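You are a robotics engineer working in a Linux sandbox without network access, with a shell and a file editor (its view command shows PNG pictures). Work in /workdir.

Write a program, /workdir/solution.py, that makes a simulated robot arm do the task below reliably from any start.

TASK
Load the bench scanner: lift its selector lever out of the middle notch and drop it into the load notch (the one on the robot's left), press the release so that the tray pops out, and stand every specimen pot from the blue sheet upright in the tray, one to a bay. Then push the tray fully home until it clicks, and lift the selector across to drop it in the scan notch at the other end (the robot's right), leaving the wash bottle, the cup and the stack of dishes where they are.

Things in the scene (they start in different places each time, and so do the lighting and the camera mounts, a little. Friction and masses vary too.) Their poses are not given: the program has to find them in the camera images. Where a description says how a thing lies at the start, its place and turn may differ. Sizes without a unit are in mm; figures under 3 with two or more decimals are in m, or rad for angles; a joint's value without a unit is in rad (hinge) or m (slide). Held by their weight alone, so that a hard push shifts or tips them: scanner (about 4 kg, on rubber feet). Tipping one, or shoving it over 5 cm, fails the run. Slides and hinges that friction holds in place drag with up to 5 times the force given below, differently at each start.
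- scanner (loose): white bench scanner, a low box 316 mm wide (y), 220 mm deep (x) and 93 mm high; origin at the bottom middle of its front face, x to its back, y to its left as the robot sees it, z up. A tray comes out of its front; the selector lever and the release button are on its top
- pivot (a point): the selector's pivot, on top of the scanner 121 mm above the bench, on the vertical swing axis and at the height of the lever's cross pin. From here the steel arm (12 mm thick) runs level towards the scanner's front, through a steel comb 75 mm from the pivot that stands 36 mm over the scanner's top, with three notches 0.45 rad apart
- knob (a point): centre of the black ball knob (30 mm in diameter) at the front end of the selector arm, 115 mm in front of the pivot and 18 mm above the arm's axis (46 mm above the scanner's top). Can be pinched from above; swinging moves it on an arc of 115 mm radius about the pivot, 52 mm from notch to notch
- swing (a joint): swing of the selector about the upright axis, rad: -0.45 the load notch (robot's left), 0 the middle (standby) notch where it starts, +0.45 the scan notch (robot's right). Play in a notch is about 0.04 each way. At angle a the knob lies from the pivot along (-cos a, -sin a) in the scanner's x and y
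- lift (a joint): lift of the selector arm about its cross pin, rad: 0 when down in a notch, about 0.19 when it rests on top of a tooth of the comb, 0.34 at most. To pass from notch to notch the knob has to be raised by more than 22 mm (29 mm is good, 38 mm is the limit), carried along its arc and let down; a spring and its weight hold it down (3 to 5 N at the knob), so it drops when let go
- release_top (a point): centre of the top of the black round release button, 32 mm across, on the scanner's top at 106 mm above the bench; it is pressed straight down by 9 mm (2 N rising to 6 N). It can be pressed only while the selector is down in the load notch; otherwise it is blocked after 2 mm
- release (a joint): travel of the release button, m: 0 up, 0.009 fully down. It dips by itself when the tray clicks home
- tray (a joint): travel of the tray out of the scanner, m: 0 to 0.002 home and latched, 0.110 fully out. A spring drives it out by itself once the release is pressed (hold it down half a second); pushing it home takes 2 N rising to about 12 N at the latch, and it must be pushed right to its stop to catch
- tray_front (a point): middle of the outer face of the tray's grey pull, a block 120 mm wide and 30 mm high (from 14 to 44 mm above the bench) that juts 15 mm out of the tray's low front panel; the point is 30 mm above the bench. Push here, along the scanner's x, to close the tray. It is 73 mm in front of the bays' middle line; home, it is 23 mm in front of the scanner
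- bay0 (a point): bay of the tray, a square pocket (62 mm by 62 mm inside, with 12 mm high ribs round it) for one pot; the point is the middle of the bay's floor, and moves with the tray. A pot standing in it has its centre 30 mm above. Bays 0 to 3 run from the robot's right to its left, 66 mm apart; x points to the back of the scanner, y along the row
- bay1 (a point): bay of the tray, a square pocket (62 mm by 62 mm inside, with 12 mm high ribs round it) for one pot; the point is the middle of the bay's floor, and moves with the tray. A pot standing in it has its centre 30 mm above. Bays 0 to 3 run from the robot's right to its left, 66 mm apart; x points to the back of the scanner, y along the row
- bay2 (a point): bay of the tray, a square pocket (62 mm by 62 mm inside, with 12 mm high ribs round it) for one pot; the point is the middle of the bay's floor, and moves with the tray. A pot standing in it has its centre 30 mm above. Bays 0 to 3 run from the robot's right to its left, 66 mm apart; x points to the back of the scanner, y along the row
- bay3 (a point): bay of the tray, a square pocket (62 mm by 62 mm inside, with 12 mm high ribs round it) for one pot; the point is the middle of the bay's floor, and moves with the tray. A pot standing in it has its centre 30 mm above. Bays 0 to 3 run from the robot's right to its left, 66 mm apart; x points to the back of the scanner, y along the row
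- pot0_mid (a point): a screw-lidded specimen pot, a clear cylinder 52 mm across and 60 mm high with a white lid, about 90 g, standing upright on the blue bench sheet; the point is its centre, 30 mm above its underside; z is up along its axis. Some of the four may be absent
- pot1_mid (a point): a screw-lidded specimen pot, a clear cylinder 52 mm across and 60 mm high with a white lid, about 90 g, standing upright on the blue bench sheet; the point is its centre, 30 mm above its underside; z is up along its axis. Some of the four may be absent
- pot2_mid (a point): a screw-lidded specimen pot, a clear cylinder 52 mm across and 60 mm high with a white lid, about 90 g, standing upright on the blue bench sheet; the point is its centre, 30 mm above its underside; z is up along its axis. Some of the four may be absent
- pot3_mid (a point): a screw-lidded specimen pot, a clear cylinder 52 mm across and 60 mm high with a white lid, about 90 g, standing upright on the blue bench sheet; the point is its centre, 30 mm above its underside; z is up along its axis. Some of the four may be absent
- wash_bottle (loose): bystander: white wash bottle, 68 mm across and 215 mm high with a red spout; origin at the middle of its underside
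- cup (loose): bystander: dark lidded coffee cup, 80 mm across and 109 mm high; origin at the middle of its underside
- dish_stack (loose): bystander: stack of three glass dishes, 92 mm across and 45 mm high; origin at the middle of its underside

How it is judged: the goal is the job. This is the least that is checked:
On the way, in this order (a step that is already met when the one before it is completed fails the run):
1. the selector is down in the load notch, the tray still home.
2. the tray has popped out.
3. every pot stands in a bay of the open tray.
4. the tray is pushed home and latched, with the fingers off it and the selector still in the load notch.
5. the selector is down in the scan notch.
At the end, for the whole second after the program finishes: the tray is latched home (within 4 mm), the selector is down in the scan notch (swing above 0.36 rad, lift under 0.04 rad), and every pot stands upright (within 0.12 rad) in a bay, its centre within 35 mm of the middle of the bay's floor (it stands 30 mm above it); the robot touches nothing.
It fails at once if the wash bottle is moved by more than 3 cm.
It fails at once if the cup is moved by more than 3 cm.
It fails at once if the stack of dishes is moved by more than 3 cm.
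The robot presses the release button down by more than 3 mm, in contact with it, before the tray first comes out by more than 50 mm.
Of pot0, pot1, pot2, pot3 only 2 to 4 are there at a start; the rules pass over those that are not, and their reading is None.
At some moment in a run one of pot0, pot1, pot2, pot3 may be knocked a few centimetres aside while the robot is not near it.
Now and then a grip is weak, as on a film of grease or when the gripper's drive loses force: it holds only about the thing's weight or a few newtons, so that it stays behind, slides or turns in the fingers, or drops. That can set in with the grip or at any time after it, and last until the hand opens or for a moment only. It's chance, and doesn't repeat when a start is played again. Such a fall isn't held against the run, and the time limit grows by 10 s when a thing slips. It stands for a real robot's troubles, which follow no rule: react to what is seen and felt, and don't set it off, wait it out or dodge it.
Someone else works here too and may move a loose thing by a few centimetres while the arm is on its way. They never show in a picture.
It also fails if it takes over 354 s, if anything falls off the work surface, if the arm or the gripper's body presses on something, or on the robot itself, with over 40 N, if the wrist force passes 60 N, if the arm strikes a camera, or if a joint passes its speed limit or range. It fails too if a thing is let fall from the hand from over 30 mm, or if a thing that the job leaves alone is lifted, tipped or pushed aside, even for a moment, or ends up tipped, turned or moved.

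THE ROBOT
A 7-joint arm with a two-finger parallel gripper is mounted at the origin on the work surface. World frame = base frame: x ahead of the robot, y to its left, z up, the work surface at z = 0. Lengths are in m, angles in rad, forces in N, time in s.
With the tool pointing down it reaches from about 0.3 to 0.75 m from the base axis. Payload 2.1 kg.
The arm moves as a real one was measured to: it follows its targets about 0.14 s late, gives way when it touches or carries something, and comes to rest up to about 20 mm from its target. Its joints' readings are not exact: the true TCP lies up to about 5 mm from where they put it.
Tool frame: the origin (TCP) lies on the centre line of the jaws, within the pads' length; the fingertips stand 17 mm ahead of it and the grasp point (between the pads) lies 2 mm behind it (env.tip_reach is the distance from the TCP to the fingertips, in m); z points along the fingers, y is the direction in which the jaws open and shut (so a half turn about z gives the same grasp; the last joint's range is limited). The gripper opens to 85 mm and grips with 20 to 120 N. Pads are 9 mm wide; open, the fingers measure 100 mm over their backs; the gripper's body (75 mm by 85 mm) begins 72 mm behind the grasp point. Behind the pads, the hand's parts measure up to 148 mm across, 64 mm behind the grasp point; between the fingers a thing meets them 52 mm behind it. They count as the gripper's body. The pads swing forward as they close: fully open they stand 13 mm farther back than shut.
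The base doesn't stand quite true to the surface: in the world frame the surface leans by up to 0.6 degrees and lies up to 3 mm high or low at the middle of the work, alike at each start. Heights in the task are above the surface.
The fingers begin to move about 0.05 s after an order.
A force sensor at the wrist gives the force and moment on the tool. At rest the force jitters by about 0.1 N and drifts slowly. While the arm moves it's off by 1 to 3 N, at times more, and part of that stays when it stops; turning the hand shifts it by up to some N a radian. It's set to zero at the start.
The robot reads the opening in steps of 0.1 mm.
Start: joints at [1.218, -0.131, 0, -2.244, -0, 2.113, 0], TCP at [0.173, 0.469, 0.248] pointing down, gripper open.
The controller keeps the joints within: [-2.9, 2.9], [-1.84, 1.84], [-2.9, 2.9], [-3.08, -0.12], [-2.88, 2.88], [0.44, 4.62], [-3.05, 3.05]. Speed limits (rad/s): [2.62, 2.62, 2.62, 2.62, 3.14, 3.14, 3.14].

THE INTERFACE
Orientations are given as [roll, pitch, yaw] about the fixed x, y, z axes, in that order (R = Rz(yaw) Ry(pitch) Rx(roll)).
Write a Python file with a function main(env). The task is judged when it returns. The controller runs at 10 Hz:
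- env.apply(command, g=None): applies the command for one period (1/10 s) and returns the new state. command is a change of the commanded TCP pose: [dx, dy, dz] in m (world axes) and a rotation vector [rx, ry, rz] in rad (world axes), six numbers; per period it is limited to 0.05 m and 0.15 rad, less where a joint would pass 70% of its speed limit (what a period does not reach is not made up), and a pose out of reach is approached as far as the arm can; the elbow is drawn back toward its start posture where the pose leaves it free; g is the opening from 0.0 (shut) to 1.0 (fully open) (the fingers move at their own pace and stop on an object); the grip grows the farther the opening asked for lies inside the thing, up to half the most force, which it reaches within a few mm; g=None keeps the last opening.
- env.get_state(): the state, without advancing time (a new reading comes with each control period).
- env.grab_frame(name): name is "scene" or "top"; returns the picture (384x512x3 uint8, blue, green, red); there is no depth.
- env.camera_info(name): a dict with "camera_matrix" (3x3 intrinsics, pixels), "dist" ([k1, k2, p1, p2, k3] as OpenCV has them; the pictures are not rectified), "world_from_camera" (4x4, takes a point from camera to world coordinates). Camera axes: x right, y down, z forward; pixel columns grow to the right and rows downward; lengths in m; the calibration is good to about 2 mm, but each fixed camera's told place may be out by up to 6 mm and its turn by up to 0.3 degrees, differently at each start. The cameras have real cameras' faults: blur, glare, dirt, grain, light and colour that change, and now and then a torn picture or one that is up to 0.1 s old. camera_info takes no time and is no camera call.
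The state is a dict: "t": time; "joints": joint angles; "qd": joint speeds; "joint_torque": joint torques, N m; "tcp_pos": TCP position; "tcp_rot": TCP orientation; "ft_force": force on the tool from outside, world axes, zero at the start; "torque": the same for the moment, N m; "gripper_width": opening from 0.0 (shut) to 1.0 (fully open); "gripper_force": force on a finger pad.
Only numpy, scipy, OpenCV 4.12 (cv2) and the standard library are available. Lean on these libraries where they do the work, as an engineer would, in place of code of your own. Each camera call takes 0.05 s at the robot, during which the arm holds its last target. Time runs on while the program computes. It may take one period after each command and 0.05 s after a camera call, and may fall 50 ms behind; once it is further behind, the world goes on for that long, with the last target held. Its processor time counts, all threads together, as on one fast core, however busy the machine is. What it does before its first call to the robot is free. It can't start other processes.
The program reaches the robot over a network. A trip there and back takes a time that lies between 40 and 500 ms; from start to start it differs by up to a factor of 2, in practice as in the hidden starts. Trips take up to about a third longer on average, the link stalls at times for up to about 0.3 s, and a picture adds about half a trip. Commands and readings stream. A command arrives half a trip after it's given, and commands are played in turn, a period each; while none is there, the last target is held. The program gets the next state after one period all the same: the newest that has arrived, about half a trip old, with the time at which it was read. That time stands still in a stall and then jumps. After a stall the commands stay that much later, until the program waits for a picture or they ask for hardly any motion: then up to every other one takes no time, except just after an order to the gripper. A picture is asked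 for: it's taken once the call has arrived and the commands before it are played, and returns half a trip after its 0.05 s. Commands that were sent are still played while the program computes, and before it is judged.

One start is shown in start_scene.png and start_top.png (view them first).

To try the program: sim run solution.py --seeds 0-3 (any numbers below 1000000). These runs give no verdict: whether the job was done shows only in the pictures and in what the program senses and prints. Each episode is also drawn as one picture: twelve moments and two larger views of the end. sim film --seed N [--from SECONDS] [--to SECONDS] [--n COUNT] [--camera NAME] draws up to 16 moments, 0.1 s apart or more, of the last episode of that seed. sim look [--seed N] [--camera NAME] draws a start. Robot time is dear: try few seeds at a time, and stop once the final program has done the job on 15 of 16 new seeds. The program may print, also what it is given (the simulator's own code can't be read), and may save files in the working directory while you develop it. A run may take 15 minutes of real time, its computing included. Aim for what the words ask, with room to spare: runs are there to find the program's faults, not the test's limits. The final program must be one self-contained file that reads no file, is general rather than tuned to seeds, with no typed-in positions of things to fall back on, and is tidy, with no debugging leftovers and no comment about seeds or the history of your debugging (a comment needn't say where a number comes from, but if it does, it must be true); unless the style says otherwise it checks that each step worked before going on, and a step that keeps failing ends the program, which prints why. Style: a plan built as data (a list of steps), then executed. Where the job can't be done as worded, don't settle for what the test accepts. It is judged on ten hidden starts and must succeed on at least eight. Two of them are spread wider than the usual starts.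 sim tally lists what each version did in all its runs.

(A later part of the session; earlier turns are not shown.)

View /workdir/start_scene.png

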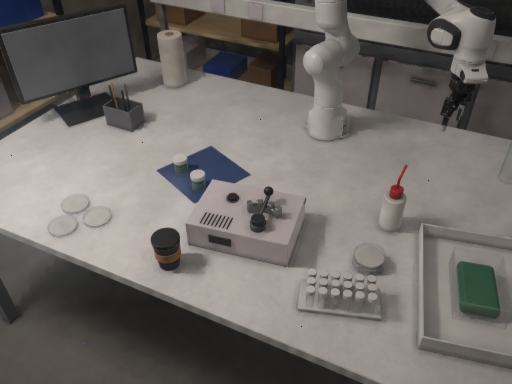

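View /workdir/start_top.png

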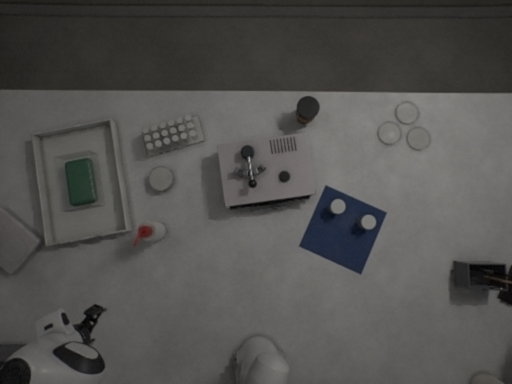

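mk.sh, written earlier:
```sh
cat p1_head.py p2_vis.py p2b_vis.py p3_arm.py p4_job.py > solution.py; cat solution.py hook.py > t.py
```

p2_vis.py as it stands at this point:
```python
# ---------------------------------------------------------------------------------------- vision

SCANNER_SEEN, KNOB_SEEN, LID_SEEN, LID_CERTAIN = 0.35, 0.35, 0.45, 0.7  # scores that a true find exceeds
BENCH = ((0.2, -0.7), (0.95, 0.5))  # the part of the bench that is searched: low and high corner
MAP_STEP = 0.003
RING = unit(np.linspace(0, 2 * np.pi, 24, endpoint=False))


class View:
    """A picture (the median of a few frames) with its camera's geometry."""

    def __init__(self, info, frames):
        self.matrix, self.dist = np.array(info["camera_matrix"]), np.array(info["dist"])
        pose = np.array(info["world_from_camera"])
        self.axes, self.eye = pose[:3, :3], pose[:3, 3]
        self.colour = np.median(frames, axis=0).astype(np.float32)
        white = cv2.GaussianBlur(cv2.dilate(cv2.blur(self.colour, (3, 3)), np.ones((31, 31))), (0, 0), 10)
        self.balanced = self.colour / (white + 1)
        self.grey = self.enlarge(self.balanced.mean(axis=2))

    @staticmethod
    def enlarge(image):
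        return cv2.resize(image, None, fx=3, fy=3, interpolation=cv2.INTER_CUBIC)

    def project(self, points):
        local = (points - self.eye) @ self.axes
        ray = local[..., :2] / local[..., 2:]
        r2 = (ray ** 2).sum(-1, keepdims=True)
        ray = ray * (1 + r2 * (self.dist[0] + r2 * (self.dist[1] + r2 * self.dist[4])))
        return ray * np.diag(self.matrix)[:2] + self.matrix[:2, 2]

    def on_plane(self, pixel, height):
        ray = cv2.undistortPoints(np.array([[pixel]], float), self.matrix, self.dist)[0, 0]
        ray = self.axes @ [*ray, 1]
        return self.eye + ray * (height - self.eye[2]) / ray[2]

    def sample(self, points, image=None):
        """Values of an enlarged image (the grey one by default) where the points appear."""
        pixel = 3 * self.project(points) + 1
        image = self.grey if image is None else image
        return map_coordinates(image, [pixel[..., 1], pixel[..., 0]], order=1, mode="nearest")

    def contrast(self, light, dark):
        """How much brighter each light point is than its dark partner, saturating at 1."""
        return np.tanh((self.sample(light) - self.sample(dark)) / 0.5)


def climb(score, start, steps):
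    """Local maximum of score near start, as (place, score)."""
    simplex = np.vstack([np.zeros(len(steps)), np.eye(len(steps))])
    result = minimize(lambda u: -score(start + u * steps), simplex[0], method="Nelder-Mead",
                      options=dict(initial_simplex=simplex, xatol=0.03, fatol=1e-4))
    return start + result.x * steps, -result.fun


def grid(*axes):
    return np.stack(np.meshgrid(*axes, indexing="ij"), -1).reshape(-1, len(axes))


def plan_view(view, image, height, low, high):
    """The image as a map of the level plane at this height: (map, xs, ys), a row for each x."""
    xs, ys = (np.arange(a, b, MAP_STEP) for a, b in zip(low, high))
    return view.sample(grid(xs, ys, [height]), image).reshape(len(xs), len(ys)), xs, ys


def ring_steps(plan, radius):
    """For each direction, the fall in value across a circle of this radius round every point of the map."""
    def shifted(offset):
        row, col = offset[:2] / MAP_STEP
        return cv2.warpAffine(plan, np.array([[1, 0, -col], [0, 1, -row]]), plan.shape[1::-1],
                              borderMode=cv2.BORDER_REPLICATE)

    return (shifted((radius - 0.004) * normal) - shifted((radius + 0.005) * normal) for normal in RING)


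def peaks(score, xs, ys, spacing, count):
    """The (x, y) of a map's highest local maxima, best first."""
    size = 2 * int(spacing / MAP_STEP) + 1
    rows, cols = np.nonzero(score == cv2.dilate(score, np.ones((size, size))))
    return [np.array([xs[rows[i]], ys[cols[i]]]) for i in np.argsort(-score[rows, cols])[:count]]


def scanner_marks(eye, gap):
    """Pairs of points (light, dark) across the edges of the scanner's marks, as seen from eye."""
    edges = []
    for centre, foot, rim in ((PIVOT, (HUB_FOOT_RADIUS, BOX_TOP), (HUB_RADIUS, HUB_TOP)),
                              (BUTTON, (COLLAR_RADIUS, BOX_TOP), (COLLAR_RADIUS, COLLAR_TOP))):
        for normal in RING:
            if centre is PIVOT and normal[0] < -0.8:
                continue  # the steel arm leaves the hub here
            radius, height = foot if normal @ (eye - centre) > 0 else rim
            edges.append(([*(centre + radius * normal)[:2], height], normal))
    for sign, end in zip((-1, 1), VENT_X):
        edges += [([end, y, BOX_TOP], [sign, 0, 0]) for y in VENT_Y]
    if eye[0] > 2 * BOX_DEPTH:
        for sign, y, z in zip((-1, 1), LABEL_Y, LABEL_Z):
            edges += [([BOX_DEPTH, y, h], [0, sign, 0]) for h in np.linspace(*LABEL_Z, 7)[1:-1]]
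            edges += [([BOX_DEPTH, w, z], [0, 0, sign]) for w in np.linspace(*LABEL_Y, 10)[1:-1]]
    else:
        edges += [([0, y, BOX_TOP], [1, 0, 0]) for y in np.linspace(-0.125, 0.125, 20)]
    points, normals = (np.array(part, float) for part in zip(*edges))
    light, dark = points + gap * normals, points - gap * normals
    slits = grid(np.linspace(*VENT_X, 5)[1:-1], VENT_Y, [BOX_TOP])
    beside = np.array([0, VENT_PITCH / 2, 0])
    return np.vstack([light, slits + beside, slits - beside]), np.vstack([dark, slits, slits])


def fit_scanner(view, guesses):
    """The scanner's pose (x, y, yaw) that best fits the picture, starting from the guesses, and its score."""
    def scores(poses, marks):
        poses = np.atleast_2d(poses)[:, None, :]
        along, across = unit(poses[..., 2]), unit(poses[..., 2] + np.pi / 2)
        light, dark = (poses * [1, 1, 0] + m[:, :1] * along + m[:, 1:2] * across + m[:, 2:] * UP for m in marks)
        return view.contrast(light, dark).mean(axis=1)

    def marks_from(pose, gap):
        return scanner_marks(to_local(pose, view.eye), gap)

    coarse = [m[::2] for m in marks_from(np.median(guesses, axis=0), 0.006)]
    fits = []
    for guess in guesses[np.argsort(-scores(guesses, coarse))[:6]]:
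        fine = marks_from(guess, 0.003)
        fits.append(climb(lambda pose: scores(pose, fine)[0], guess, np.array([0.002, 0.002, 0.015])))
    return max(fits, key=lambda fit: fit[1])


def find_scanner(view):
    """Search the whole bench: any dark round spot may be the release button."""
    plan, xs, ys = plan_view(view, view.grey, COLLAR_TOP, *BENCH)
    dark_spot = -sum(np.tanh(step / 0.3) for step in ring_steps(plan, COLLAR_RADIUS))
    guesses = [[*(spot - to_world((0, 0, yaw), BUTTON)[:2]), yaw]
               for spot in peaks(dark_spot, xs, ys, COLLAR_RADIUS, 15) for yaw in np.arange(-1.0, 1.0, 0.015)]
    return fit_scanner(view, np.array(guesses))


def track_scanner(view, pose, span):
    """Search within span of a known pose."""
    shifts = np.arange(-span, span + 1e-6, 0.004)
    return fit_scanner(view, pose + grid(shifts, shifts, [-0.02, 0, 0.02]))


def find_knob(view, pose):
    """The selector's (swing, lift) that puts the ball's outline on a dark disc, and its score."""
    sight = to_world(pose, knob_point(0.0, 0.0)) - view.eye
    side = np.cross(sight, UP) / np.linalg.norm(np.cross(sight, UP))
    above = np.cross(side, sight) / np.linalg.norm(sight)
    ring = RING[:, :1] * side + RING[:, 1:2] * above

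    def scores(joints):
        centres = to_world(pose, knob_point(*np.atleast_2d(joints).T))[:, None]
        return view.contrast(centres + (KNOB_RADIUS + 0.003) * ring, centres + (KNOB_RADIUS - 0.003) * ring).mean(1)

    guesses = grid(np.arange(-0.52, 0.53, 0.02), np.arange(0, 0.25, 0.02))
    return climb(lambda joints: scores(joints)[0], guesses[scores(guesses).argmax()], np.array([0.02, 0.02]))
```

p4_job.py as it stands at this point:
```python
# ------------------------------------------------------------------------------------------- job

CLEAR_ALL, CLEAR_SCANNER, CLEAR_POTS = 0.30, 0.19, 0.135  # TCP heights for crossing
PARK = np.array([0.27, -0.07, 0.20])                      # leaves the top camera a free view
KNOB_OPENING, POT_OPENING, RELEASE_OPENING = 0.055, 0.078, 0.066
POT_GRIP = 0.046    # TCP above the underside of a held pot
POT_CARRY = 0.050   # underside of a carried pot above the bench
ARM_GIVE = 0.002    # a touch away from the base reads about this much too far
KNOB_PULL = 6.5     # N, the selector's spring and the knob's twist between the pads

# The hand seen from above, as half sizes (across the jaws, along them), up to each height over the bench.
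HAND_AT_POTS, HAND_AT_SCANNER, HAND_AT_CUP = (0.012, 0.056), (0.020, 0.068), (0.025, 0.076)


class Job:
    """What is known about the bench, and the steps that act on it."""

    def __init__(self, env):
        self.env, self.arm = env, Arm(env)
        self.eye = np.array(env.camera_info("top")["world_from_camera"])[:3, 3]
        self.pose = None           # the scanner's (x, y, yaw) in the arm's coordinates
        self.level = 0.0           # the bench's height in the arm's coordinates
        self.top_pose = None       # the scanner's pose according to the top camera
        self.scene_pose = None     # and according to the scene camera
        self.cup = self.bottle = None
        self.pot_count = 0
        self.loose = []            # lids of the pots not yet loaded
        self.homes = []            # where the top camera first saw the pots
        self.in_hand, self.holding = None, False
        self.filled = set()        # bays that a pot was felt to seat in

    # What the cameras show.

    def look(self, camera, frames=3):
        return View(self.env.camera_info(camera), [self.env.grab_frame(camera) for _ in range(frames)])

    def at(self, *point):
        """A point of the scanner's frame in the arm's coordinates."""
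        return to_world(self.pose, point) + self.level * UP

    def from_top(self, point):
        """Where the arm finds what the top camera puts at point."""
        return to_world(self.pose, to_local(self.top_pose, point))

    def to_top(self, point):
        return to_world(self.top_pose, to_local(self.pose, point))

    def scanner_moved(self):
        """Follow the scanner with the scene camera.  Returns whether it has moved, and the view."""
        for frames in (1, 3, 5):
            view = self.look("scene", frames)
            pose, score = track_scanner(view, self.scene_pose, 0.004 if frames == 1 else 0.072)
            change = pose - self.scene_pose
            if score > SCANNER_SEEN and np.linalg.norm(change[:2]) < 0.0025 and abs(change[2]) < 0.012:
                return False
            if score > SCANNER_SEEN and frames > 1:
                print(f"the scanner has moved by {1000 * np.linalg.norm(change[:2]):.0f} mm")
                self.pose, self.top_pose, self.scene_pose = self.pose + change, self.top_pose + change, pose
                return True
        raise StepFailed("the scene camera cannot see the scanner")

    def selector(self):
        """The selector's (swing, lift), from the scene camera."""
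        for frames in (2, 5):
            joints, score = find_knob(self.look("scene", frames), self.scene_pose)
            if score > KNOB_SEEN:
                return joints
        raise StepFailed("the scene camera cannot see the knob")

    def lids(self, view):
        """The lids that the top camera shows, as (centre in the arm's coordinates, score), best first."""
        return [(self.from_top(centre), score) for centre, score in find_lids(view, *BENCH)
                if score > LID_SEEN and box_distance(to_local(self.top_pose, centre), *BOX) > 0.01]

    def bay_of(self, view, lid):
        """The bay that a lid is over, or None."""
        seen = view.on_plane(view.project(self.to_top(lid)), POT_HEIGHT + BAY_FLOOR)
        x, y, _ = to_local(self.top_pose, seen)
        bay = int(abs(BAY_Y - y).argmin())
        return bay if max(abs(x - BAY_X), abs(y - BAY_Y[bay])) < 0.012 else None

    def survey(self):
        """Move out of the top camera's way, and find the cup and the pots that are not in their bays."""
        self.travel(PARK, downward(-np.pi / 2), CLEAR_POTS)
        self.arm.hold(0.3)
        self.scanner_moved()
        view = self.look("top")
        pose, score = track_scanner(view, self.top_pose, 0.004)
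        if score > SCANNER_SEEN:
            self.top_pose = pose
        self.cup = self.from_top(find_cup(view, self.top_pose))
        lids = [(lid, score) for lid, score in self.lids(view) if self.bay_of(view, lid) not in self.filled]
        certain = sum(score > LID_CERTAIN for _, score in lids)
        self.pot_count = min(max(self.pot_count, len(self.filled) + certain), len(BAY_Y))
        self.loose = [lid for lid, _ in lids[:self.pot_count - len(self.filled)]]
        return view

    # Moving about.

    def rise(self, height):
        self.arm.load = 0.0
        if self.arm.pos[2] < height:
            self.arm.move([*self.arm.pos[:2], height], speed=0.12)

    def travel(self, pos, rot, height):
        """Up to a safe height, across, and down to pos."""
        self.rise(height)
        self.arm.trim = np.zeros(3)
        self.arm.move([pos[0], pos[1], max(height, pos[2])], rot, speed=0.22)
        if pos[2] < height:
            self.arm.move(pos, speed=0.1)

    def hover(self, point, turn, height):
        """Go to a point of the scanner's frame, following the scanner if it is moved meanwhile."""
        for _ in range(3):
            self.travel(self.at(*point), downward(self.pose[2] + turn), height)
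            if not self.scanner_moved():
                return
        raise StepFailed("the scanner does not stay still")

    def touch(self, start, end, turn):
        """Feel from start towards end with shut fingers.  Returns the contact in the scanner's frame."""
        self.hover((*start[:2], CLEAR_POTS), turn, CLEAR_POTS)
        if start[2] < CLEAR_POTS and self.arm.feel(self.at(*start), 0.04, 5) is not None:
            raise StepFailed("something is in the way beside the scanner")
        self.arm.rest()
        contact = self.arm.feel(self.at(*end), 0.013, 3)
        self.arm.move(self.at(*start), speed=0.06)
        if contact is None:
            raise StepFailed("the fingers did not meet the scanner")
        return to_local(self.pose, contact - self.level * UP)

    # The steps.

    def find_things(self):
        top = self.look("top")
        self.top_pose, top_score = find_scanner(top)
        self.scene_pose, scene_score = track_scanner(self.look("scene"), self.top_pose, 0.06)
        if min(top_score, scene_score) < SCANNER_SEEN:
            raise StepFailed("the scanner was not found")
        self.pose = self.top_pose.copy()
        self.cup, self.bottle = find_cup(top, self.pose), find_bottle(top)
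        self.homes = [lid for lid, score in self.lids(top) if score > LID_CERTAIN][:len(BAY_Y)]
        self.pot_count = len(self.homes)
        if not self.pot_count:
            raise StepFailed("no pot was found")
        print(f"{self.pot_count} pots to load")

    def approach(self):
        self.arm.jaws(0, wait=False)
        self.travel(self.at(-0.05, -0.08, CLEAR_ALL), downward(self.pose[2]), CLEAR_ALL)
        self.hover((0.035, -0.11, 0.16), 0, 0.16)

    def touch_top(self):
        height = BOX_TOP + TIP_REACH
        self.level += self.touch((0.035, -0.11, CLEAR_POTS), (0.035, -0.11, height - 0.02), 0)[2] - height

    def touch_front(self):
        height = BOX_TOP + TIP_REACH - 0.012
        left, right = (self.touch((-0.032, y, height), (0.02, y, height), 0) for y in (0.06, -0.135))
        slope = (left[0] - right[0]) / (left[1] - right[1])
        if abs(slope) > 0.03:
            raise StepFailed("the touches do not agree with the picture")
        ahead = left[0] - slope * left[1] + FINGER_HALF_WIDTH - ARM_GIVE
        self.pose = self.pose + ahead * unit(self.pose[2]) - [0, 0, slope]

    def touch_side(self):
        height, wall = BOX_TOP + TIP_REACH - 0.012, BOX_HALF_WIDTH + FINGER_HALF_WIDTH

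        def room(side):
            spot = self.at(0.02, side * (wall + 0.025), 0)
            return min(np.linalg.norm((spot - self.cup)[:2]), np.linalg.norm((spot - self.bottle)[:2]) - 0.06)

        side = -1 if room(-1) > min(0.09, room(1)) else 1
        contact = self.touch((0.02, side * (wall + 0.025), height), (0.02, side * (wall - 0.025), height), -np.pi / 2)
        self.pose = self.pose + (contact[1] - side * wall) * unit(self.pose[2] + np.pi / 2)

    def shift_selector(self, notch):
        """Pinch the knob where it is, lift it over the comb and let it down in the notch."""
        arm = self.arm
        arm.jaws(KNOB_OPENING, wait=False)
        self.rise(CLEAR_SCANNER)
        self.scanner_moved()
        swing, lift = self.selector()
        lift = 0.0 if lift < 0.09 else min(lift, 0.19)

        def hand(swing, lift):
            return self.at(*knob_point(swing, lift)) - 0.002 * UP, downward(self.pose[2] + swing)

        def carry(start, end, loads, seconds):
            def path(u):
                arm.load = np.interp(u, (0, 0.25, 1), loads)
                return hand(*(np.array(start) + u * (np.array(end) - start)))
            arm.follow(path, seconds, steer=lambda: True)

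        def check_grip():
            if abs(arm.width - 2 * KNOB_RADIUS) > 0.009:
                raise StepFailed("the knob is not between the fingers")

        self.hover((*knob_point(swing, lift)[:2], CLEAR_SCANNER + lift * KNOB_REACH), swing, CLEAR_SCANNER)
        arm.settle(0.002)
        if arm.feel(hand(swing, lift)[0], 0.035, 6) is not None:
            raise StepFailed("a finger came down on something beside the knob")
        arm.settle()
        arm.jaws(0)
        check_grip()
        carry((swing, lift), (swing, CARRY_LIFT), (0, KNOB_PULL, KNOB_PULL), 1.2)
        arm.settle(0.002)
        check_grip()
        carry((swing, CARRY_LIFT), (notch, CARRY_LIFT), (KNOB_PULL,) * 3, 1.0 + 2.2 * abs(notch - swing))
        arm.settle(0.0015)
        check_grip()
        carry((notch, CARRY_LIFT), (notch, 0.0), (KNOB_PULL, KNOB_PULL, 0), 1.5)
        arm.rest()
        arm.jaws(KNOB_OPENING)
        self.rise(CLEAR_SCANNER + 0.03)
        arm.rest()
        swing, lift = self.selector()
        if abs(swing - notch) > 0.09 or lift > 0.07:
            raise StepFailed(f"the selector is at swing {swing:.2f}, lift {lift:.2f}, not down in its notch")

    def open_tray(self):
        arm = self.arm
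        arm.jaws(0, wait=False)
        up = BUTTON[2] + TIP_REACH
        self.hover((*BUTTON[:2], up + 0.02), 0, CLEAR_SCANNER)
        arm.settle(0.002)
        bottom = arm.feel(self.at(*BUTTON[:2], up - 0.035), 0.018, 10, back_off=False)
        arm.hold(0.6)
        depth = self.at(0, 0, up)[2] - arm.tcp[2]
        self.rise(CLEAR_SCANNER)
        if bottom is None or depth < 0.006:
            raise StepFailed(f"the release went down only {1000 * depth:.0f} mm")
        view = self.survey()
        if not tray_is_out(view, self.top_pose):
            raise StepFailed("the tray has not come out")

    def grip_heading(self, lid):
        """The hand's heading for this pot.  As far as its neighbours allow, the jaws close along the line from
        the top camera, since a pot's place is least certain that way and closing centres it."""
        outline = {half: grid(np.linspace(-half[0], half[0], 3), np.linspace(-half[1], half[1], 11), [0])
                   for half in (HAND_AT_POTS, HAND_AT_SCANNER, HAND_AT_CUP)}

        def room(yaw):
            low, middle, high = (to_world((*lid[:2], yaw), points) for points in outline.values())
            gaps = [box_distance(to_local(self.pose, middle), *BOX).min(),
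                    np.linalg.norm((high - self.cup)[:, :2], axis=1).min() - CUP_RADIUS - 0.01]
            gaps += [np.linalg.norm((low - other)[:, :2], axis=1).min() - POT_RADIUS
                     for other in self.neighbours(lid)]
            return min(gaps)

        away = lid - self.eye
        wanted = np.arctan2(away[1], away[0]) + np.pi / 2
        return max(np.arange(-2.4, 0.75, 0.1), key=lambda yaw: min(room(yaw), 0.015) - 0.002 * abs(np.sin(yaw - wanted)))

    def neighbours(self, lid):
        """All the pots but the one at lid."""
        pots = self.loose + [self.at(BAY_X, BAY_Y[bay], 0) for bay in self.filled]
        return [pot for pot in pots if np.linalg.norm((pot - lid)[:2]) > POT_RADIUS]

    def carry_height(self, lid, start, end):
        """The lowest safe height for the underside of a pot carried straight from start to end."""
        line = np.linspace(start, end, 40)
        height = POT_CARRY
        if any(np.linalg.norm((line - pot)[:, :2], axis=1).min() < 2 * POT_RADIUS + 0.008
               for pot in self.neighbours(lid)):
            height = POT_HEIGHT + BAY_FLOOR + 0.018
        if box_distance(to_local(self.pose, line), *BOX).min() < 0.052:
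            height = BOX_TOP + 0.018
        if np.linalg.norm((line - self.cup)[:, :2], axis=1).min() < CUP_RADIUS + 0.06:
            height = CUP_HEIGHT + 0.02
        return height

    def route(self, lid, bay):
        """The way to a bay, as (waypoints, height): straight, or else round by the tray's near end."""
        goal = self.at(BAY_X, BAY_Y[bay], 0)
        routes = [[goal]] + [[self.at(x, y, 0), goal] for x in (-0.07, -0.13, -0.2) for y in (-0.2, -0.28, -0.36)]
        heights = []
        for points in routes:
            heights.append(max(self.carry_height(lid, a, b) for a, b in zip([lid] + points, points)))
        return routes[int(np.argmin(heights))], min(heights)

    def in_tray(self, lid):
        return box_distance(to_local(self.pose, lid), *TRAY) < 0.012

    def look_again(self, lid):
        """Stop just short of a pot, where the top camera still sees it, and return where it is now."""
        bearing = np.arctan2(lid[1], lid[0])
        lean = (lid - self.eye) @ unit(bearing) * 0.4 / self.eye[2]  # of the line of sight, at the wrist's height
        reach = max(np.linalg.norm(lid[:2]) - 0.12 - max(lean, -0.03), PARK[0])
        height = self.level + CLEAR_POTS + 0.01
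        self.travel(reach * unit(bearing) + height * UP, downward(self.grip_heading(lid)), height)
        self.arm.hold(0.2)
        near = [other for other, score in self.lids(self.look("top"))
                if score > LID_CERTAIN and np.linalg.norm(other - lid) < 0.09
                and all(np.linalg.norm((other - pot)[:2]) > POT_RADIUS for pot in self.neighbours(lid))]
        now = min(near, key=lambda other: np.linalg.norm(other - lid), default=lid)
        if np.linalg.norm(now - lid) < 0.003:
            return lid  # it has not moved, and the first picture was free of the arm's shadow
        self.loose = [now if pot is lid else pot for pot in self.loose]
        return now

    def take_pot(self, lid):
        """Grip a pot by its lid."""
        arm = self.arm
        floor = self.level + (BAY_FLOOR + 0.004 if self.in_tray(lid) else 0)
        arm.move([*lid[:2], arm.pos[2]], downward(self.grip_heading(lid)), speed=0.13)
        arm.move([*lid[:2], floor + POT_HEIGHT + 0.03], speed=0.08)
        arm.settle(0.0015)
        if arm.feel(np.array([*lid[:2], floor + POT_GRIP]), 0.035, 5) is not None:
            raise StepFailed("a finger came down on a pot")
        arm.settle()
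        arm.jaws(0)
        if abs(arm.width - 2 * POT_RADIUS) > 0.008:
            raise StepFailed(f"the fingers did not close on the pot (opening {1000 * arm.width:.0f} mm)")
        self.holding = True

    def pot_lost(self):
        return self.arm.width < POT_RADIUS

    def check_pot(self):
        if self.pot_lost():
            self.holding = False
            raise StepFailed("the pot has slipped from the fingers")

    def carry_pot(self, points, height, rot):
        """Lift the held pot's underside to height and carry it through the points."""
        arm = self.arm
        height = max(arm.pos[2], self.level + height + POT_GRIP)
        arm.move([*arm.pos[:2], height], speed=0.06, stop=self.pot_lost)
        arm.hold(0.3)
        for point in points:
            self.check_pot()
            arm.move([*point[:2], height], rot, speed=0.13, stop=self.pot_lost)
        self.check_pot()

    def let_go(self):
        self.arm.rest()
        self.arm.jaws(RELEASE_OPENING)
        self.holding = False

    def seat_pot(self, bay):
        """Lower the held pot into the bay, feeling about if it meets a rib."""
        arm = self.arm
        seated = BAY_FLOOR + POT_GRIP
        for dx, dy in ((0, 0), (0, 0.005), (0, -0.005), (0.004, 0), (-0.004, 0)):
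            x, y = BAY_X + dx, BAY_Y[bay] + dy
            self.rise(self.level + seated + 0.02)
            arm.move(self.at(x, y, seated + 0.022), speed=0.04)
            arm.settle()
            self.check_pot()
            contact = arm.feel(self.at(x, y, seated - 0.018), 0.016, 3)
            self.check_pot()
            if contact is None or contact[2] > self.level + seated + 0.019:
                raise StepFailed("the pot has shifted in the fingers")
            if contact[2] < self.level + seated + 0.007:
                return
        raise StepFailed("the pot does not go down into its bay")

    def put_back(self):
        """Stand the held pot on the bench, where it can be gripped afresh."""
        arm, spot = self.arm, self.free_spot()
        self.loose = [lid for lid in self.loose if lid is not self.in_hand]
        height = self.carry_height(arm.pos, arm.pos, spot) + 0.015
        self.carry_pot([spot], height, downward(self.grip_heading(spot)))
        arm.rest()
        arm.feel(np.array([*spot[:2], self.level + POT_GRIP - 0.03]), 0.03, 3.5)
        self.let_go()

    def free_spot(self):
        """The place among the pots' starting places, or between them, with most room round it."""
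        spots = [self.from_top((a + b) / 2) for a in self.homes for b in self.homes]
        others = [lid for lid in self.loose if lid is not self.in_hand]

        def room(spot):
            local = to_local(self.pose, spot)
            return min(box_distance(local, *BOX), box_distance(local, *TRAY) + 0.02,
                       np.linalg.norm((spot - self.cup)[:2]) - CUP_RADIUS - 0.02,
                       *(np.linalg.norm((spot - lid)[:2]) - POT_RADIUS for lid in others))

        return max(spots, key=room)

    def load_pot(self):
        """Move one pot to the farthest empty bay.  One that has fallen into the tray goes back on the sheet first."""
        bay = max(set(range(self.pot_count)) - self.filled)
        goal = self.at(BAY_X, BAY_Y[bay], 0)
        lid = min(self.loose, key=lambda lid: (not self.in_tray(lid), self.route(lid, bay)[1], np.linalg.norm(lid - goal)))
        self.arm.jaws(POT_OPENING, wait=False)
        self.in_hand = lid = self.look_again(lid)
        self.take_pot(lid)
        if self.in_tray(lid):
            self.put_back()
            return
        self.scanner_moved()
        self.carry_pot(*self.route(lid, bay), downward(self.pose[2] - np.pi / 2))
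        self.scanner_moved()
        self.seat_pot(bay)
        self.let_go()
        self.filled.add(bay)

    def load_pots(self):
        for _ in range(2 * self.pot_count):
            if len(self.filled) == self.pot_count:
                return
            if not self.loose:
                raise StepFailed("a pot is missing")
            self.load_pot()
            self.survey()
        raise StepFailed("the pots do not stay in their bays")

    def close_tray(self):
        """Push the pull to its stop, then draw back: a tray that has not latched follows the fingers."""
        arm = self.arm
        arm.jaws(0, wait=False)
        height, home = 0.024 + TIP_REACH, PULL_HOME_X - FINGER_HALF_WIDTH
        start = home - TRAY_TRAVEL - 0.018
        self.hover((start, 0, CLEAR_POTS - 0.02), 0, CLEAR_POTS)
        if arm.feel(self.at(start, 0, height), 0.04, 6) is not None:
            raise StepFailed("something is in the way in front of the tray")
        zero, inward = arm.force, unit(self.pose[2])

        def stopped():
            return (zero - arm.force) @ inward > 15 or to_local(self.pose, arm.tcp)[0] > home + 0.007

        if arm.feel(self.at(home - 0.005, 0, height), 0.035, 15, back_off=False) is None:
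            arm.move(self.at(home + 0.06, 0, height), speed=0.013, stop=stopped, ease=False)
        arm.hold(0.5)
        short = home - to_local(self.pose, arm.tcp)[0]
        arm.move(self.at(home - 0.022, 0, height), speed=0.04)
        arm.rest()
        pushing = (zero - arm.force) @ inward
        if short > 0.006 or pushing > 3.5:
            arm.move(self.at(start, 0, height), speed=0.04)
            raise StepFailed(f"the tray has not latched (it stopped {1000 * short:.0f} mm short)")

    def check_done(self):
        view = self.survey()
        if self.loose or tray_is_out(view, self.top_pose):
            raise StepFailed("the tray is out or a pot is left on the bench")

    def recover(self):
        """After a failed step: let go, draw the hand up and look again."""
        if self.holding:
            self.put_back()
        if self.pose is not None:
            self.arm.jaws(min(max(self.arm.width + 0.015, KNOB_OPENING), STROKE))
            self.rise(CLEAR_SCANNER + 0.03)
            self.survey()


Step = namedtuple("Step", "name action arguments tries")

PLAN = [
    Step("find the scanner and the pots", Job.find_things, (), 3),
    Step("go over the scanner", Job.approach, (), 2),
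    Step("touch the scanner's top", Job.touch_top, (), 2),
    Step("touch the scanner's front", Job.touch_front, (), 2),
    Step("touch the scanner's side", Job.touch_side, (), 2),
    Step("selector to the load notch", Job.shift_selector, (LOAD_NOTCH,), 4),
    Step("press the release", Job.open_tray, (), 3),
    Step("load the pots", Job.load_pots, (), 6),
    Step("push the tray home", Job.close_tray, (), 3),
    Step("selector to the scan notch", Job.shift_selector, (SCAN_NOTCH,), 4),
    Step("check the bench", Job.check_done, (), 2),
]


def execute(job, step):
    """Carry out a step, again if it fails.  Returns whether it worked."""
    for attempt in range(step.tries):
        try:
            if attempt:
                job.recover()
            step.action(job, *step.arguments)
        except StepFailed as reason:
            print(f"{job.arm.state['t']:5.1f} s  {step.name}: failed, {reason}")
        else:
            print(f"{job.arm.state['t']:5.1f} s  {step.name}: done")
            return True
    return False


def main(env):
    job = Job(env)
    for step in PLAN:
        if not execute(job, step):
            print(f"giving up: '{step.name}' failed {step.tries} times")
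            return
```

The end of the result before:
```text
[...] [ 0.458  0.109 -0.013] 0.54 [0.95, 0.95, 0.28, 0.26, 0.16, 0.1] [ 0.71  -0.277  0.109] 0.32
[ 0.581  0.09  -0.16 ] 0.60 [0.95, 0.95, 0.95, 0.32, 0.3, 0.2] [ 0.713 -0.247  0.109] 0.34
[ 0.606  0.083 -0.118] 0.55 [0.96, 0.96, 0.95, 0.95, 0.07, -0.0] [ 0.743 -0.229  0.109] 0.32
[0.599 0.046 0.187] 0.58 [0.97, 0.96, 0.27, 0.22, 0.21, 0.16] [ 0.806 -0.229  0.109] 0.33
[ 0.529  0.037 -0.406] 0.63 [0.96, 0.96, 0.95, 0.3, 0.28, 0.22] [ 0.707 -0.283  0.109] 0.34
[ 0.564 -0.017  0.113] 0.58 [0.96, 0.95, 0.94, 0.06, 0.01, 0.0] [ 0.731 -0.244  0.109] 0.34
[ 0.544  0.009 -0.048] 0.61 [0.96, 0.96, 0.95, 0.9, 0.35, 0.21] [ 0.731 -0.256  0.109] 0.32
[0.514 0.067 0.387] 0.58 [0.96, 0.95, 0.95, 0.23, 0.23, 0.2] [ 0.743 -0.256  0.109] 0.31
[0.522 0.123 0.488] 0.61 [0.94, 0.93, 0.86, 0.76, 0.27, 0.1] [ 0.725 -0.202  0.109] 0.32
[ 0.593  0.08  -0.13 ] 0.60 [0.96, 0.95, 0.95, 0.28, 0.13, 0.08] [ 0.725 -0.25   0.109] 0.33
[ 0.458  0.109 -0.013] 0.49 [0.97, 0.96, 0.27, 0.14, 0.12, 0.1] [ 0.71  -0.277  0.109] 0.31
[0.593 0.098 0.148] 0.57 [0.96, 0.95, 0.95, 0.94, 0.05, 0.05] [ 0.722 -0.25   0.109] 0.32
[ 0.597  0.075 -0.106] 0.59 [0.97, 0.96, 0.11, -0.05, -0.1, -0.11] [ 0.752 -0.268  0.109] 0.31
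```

```bash
cd /workdir; python3 - <<'E'
s=open('p2_vis.py').read().replace("0.35, 0.35, 0.45, 0.7 ","0.35, 0.35, 0.45, 0.6 ");open('p2_vis.py','w').write(s)
s=open('p4_job.py').read()
a=s.index("        lids = [(lid, score) for lid, score in self.lids(view) if self.bay_of");b=s.index("        self.pot_count = min(max(")
s=s[:a]+'''        every = [(lid, score, self.bay_of(view, lid)) for lid, score in self.lids(view)]
        lids = [(lid, score) for lid, score, bay in every if bay not in self.filled]
        certain = sum(score > LID_CERTAIN for _, score in lids)
        if len(self.filled) + certain > self.pot_count:  # one too many: has a pot left its bay?
            self.filled &= {bay for _, _, bay in every}
'''+s[b:]
s=s.replace("if self.loose or tray_is_out(view, self.top_pose):","if tray_is_out(view, self.top_pose) or any(score > LID_CERTAIN for _, score in self.lids(view)):")
open('p4_job.py','w').write(s)
E
sh mk.sh; mv logs/* old; sim run t.py --seeds 12-18,4 > r2.txt; grep -v -e "done$" -e drawn -e selector r2.txt; grep -c "check the bench: done" r2.txt
```

```text
seed 12: ran (212.79 s, 2.17 s of it while the program computed)
  peaks (forces smoothed over 0.04 s; joint_speed as a share of its limit): {'wrist_N': 19.11, 'joint_speed': 0.48}; upsets: ['pot0 knocked at 14.7 s']
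  printed:
    3 pots to load
       survey 73.0 set() [ 116.6 -393.4]0.96 [ -53.1 -366.2]0.95 [  90.7 -441.1]0.95 [-104.8  229.5]0.34
       ribs 1.40
       seat 97.3 2 None [-59.3  32.8  61.3] w 49.3
       survey 101.1 {2} [-58.1  33.6]0.97 [ 116.7 -393.5]0.96 [  90.8 -441.1]0.95 [-104.9  229.4]0.35
       seat 130.9 1 None [-59.4 -32.9  60.2] w 49.3
       survey 134.7 {1, 2} [-58.4  33.7]0.97 [  90.4 -442.4]0.96 [-59.8 -29.2]0.95 [-104.9  229.4]0.34
       seat 161.6 0 None [-58.8 -98.2  61.3] w 49.3
       survey 165.1 {0, 1, 2} [-58.4  33.7]0.97 [-59.8 -96.5]0.97 [-59.8 -29.4]0.95 [-104.9  229.4]0.34
       survey 209.3 {0, 1, 2} [-105.   229.1]0.35 [ 78.5 139.3]0.28 [148.  138.7]0.26 [ 69.6 271.3]0.13
       ribs 0.99
       log 581_4254
seed 13: ran (236.7 s, 2.72 s of it while the program computed)
  peaks (forces smoothed over 0.04 s; joint_speed as a share of its limit): {'wrist_N': 20.49, 'joint_speed': 0.48}; upsets: ['scanner was moved 32 mm at 6.8 s', 'pot0 knocked at 46.8 s']
  printed:
    4 pots to load
    the scanner has moved by 32 mm
       survey 70.2 set() [ -93.6 -356.1]0.96 [ -82.7 -251.2]0.96 [-178.3 -321.7]0.96 [ -29.7 -356.1]0.95 [ -29.1 -178.3]0.22
       ribs 1.55
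       seat 96.5 3 None [-59.8  98.4  59.9] w 49.4
       survey 100.5 {3} [ -93.6 -356.1]0.96 [-178.3 -321.6]0.96 [ -29.7 -356. ]0.95 [-60.7  98.8]0.70 [ -31.5 -174.7]0.21
       seat 126.1 2 None [-60.3  32.1  60.4] w 49.4
       survey 129.8 {2, 3} [ -93.7 -356. ]0.96 [ -29.8 -355.9]0.95 [-60.8  33.4]0.87 [-60.8  98.9]0.75 [ -29.4 -178.2]0.20
       seat 156.3 1 None [-60.4 -33.2  60.1] w 49.4
       survey 159.7 {1, 2, 3} [ -94.  -355.8]0.96 [-60.6 -31.9]0.95 [-60.8  33.4]0.85 [-60.8  98.8]0.80 [ -29.2 -178.1]0.24
       seat 185.2 0 None [-59.4 -99.   60.2] w 49.3
       survey 188.6 {0, 1, 2, 3} [-60. -98.]0.96 [-60.4 -32.2]0.95 [-60.7  33.3]0.83 [-61.3  98.8]0.75 [ -27.3 -181.5]0.31
       survey 233.3 {0, 1, 2, 3} [-34.2 311.3]0.23 [ -26.  -182.3]0.15 [119.5 350.1]0.09 [-132.   355.5]-0.03 [207.2 214. ]-0.19
       ribs 1.00
       log 588_4255
seed 14: ran (169.27 s, 1.79 s of it while the program computed)
  peaks (forces smoothed over 0.04 s; joint_speed as a share of its limit): {'wrist_N': 19.34, 'joint_speed': 0.49}; upsets: ['pot2 knocked at 46.0 s']
  printed:
    2 pots to load
       survey 68.1 set() [-151.5 -347.5]0.95 [ -69.2 -278.3]0.92 [-69.7 -31.5]0.36
       ribs 1.27
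       seat 91.0 1 None [-58.6 -33.3  60.6] w 49.3
       survey 94.6 {1} [-58.1 -31.6]0.97 [-151.7 -347.4]0.94 [-51.5 325.4]0.29
       seat 119.3 0 None [-59.5 -98.6  60. ] w 49.4
       survey 122.9 {0, 1} [-59.1 -97.3]0.95 [-58.1 -32.2]0.95 [-51.4 325.2]0.25
       survey 166.2 {0, 1} [ 25.8 138. ]0.28 [106.4 -24.9]0.23 [  24.6 -250. ]0.22
       ribs 1.00
       log 599_4259
seed 15: ran (253.83 s, 2.65 s of it while the program computed)
  peaks (forces smoothed over 0.04 s; joint_speed as a share of its limit): {'wrist_N': 18.04, 'joint_speed': 0.57}; upsets: ['pot2 knocked at 33.0 s']
  printed:
    3 pots to load
       survey 66.2 set() [  95.  -503.4]0.96 [  56.9 -417.1]0.95 [ 252.2 -479.3]0.70 [-197.8  249.4]0.32
       ribs 1.51
       seat 90.4 2 None [-58.8  33.2  60.9] w 49.3
       survey 93.9 {2} [-59.3  34.6]0.97 [  94.8 -503.3]0.95 [ 252.  -479.3]0.70 [-197.6  249.6]0.31
    136.1 s  load the pots: failed, the pot does not go down into its bay
       survey 152.2 {2} [-59.4  34.4]0.97 [  57.4 -417.1]0.96 [ 252.3 -479.3]0.70 [-197.9  249.3]0.34
       seat 176.7 1 None [-58.5 -32.6  57.1] w 49.6
       survey 180.0 {1, 2} [-59.6  34.4]0.97 [-59.4 -32.8]0.96 [ 252.  -479.3]0.69 [-197.5  249.5]0.31
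       seat 204.4 0 None [-59.5 -98.6  61.4] w 49.3
       survey 207.5 {0, 1, 2} [-59.6  34.3]0.97 [-59.7 -98.2]0.96 [-59.5 -32.9]0.96 [-197.5  249.6]0.33
       survey 250.8 {0, 1, 2} [-197.4  249.5]0.35 [ 97.7 -21.5]0.28 [160.7 280.6]0.27 [ 23.7 138.3]0.21
       ribs 0.99
       log 529_4257
seed 16: ran (227.44 s, 2.64 s of it while the program computed)
  peaks (forces smoothed over 0.04 s; joint_speed as a share of its limit): {'wrist_N': 19.62, 'joint_speed': 0.47}; upsets: ['scanner was moved 20 mm at 5.8 s']
  printed:
    4 pots to load
    the scanner has moved by 20 mm
       survey 68.4 set() [ -83.6 -285.8]0.96 [   8.7 -416.7]0.96 [  17.3 -300. ]0.95 [ -87.1 -417.7]0.95 [-96.5 257.4]0.40
       ribs 1.25
       seat 92.5 3 None [-58.9  98.8  61. ] w 49.3
       survey 96.4 {3} [-60.1  99.3]0.96 [   8.7 -416.6]0.96 [ -87.2 -417.6]0.95 [  17.2 -299.9]0.95 [-96.6 257.6]0.39
       seat 123.0 2 None [-58.4  33.   60.1] w 49.4
       survey 126.5 {2, 3} [-60.1  99.5]0.96 [-58.3  33.4]0.96 [   8.9 -416.7]0.96 [ -86.9 -417.6]0.95 [-97.2 257.5]0.45
       seat 148.6 1 None [-58.8 -33.2  61.4] w 49.3
       survey 151.9 {1, 2, 3} [-60.   99.3]0.96 [-58.2  32.9]0.96 [-59.2 -32.8]0.96 [   8.8 -416.7]0.95 [-96.9 257.6]0.44
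       seat 176.7 0 None [-59.2 -99.   60.4] w 49.3
       survey 180.0 {0, 1, 2, 3} [-58.3  33. ]0.96 [-60.   99.6]0.96 [-59.2 -33.2]0.96 [-60.3 -98.9]0.95 [-96.9 257.4]0.43
       survey 224.5 {0, 1, 2, 3} [-96.3 257.9]0.46 [148.2  88.9]0.23 [263.7  99.3]0.18 [292.4 106.5]0.10 [202.3 138.1]0.07
       ribs 1.00
       log 521_15192
seed 17: ran (245.86 s, 2.57 s of it while the program computed)
  peaks (forces smoothed over 0.04 s; joint_speed as a share of its limit): {'wrist_N': 19.65, 'joint_speed': 0.47}; upsets: ['pot1 knocked at 38.8 s']
  printed:
    3 pots to load
       survey 69.2 set() [-246.2 -330.6]0.96 [-121.6 -213.6]0.95 [-269.9 -183.2]0.65 [143.8  22.1]0.19
       ribs 1.51
       seat 91.4 2 None [-59.4  32.8  60.9] w 49.3
       survey 94.9 {2} [-246.2 -330.7]0.95 [-59.4  34.3]0.87 [-269.7 -183.2]0.57 [143.8  22.2]0.18
       seat 119.7 1 None [-59.8 -33.5  58.8] w 49.4
       survey 123.2 {1, 2} [-59.3 -30.6]0.96 [-246.2 -330.6]0.95 [-59.3  34.3]0.91 [  5.4 396.3]0.16
    161.1 s  load the pots: failed, the pot does not go down into its bay
       survey 172.9 {1, 2} [-245.1 -328.6]0.96 [-59.3 -30.5]0.95 [-59.3  34.4]0.90 [  5.5 396.3]0.16
       seat 196.8 0 None [-60.1 -99.1  63.6] w 48.9
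       survey 200.3 {0, 1, 2} [-60.5 -97.8]0.96 [-59.2 -30.4]0.95 [-59.3  34.4]0.90 [143.8  22.1]0.14
       survey 242.8 {0, 1, 2} [150.2 382.6]0.19 [  5.6 396.4]0.15 [ 198.5 -143.3]0.10 [200.5  -3.5]0.02
       ribs 0.99
       log 565_17992
seed 18: ran (203.17 s, 2.24 s of it while the program computed)
  peaks (forces smoothed over 0.04 s; joint_speed as a share of its limit): {'wrist_N': 18.36, 'joint_speed': 0.49}; upsets: ['scanner was moved 35 mm at 6.1 s', 'pot1 knocked at 7.5 s']
  printed:
    3 pots to load
    the scanner has moved by 35 mm
       survey 68.2 set() [  66.3 -448. ]0.95 [  57.5 -360.1]0.93 [ 177.7 -315.2]0.90 [-54.8  87.3]0.33
       ribs 1.22
       seat 94.0 2 None [-59.1  32.9  61.2] w 49.3
       survey 97.8 {2} [-59.3  35.8]0.97 [  66.4 -448.4]0.94 [ 177.2 -315.4]0.85 [-66.5 155.8]0.30
       seat 124.5 1 None [-59.4 -32.8  60.5] w 49.3
       survey 128.0 {1, 2} [-59.3  35.9]0.97 [-59.5 -31.9]0.97 [  66.3 -448. ]0.93 [-66.7 155.8]0.31
       seat 152.1 0 None [-59.8 -99.   61.1] w 49.3
       survey 155.4 {0, 1, 2} [-59.2  35.9]0.97 [-59.3 -31.7]0.97 [-59.3 -96.8]0.95 [-66.6 155.8]0.31
       survey 200.1 {0, 1, 2} [200.3 107.7]0.31 [-90.8 269.4]0.27 [ 199.  -139.5]0.21 [200.4  18.3]0.14
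       ribs 0.99
       log 531_19577
seed 4: ran (193.71 s, 2.12 s of it while the program computed)
  peaks (forces smoothed over 0.04 s; joint_speed as a share of its limit): {'wrist_N': 19.35, 'joint_speed': 0.49}
  printed:
    3 pots to load
       survey 67.7 set() [ -83.6 -408.5]0.96 [-197.7 -370. ]0.95 [ -61.2 -286.7]0.94 [200.6  -3.6]0.03
       ribs 1.50
       seat 91.8 2 None [-58.4  33.1  60.3] w 49.4
       survey 95.2 {2} [ -83.6 -408.5]0.95 [-197.7 -370. ]0.95 [-57.2  34.1]0.76 [201.6 100. ]0.10
       seat 118.8 1 None [-59.2 -33.7  59.9] w 50.6
       survey 122.2 {1, 2} [ -83.6 -408.5]0.95 [-59.  -32.7]0.87 [-57.3  34.1]0.76 [201.5 101.2]0.09
       seat 145.1 0 None [-59.4 -99.2  61. ] w 49.3
       survey 148.6 {0, 1, 2} [-57.2  34. ]0.87 [-58.9 -32.7]0.86 [-59.1 -97.8]0.80 [201.6 101.1]0.09
       survey 190.7 {0, 1, 2} [242.3 220. ]0.26 [201.8  99.9]0.12 [200.6  -3.5]0.01 [ -3.3 443. ]0.00
       ribs 0.98
       log 565_20562
8 run
8
```

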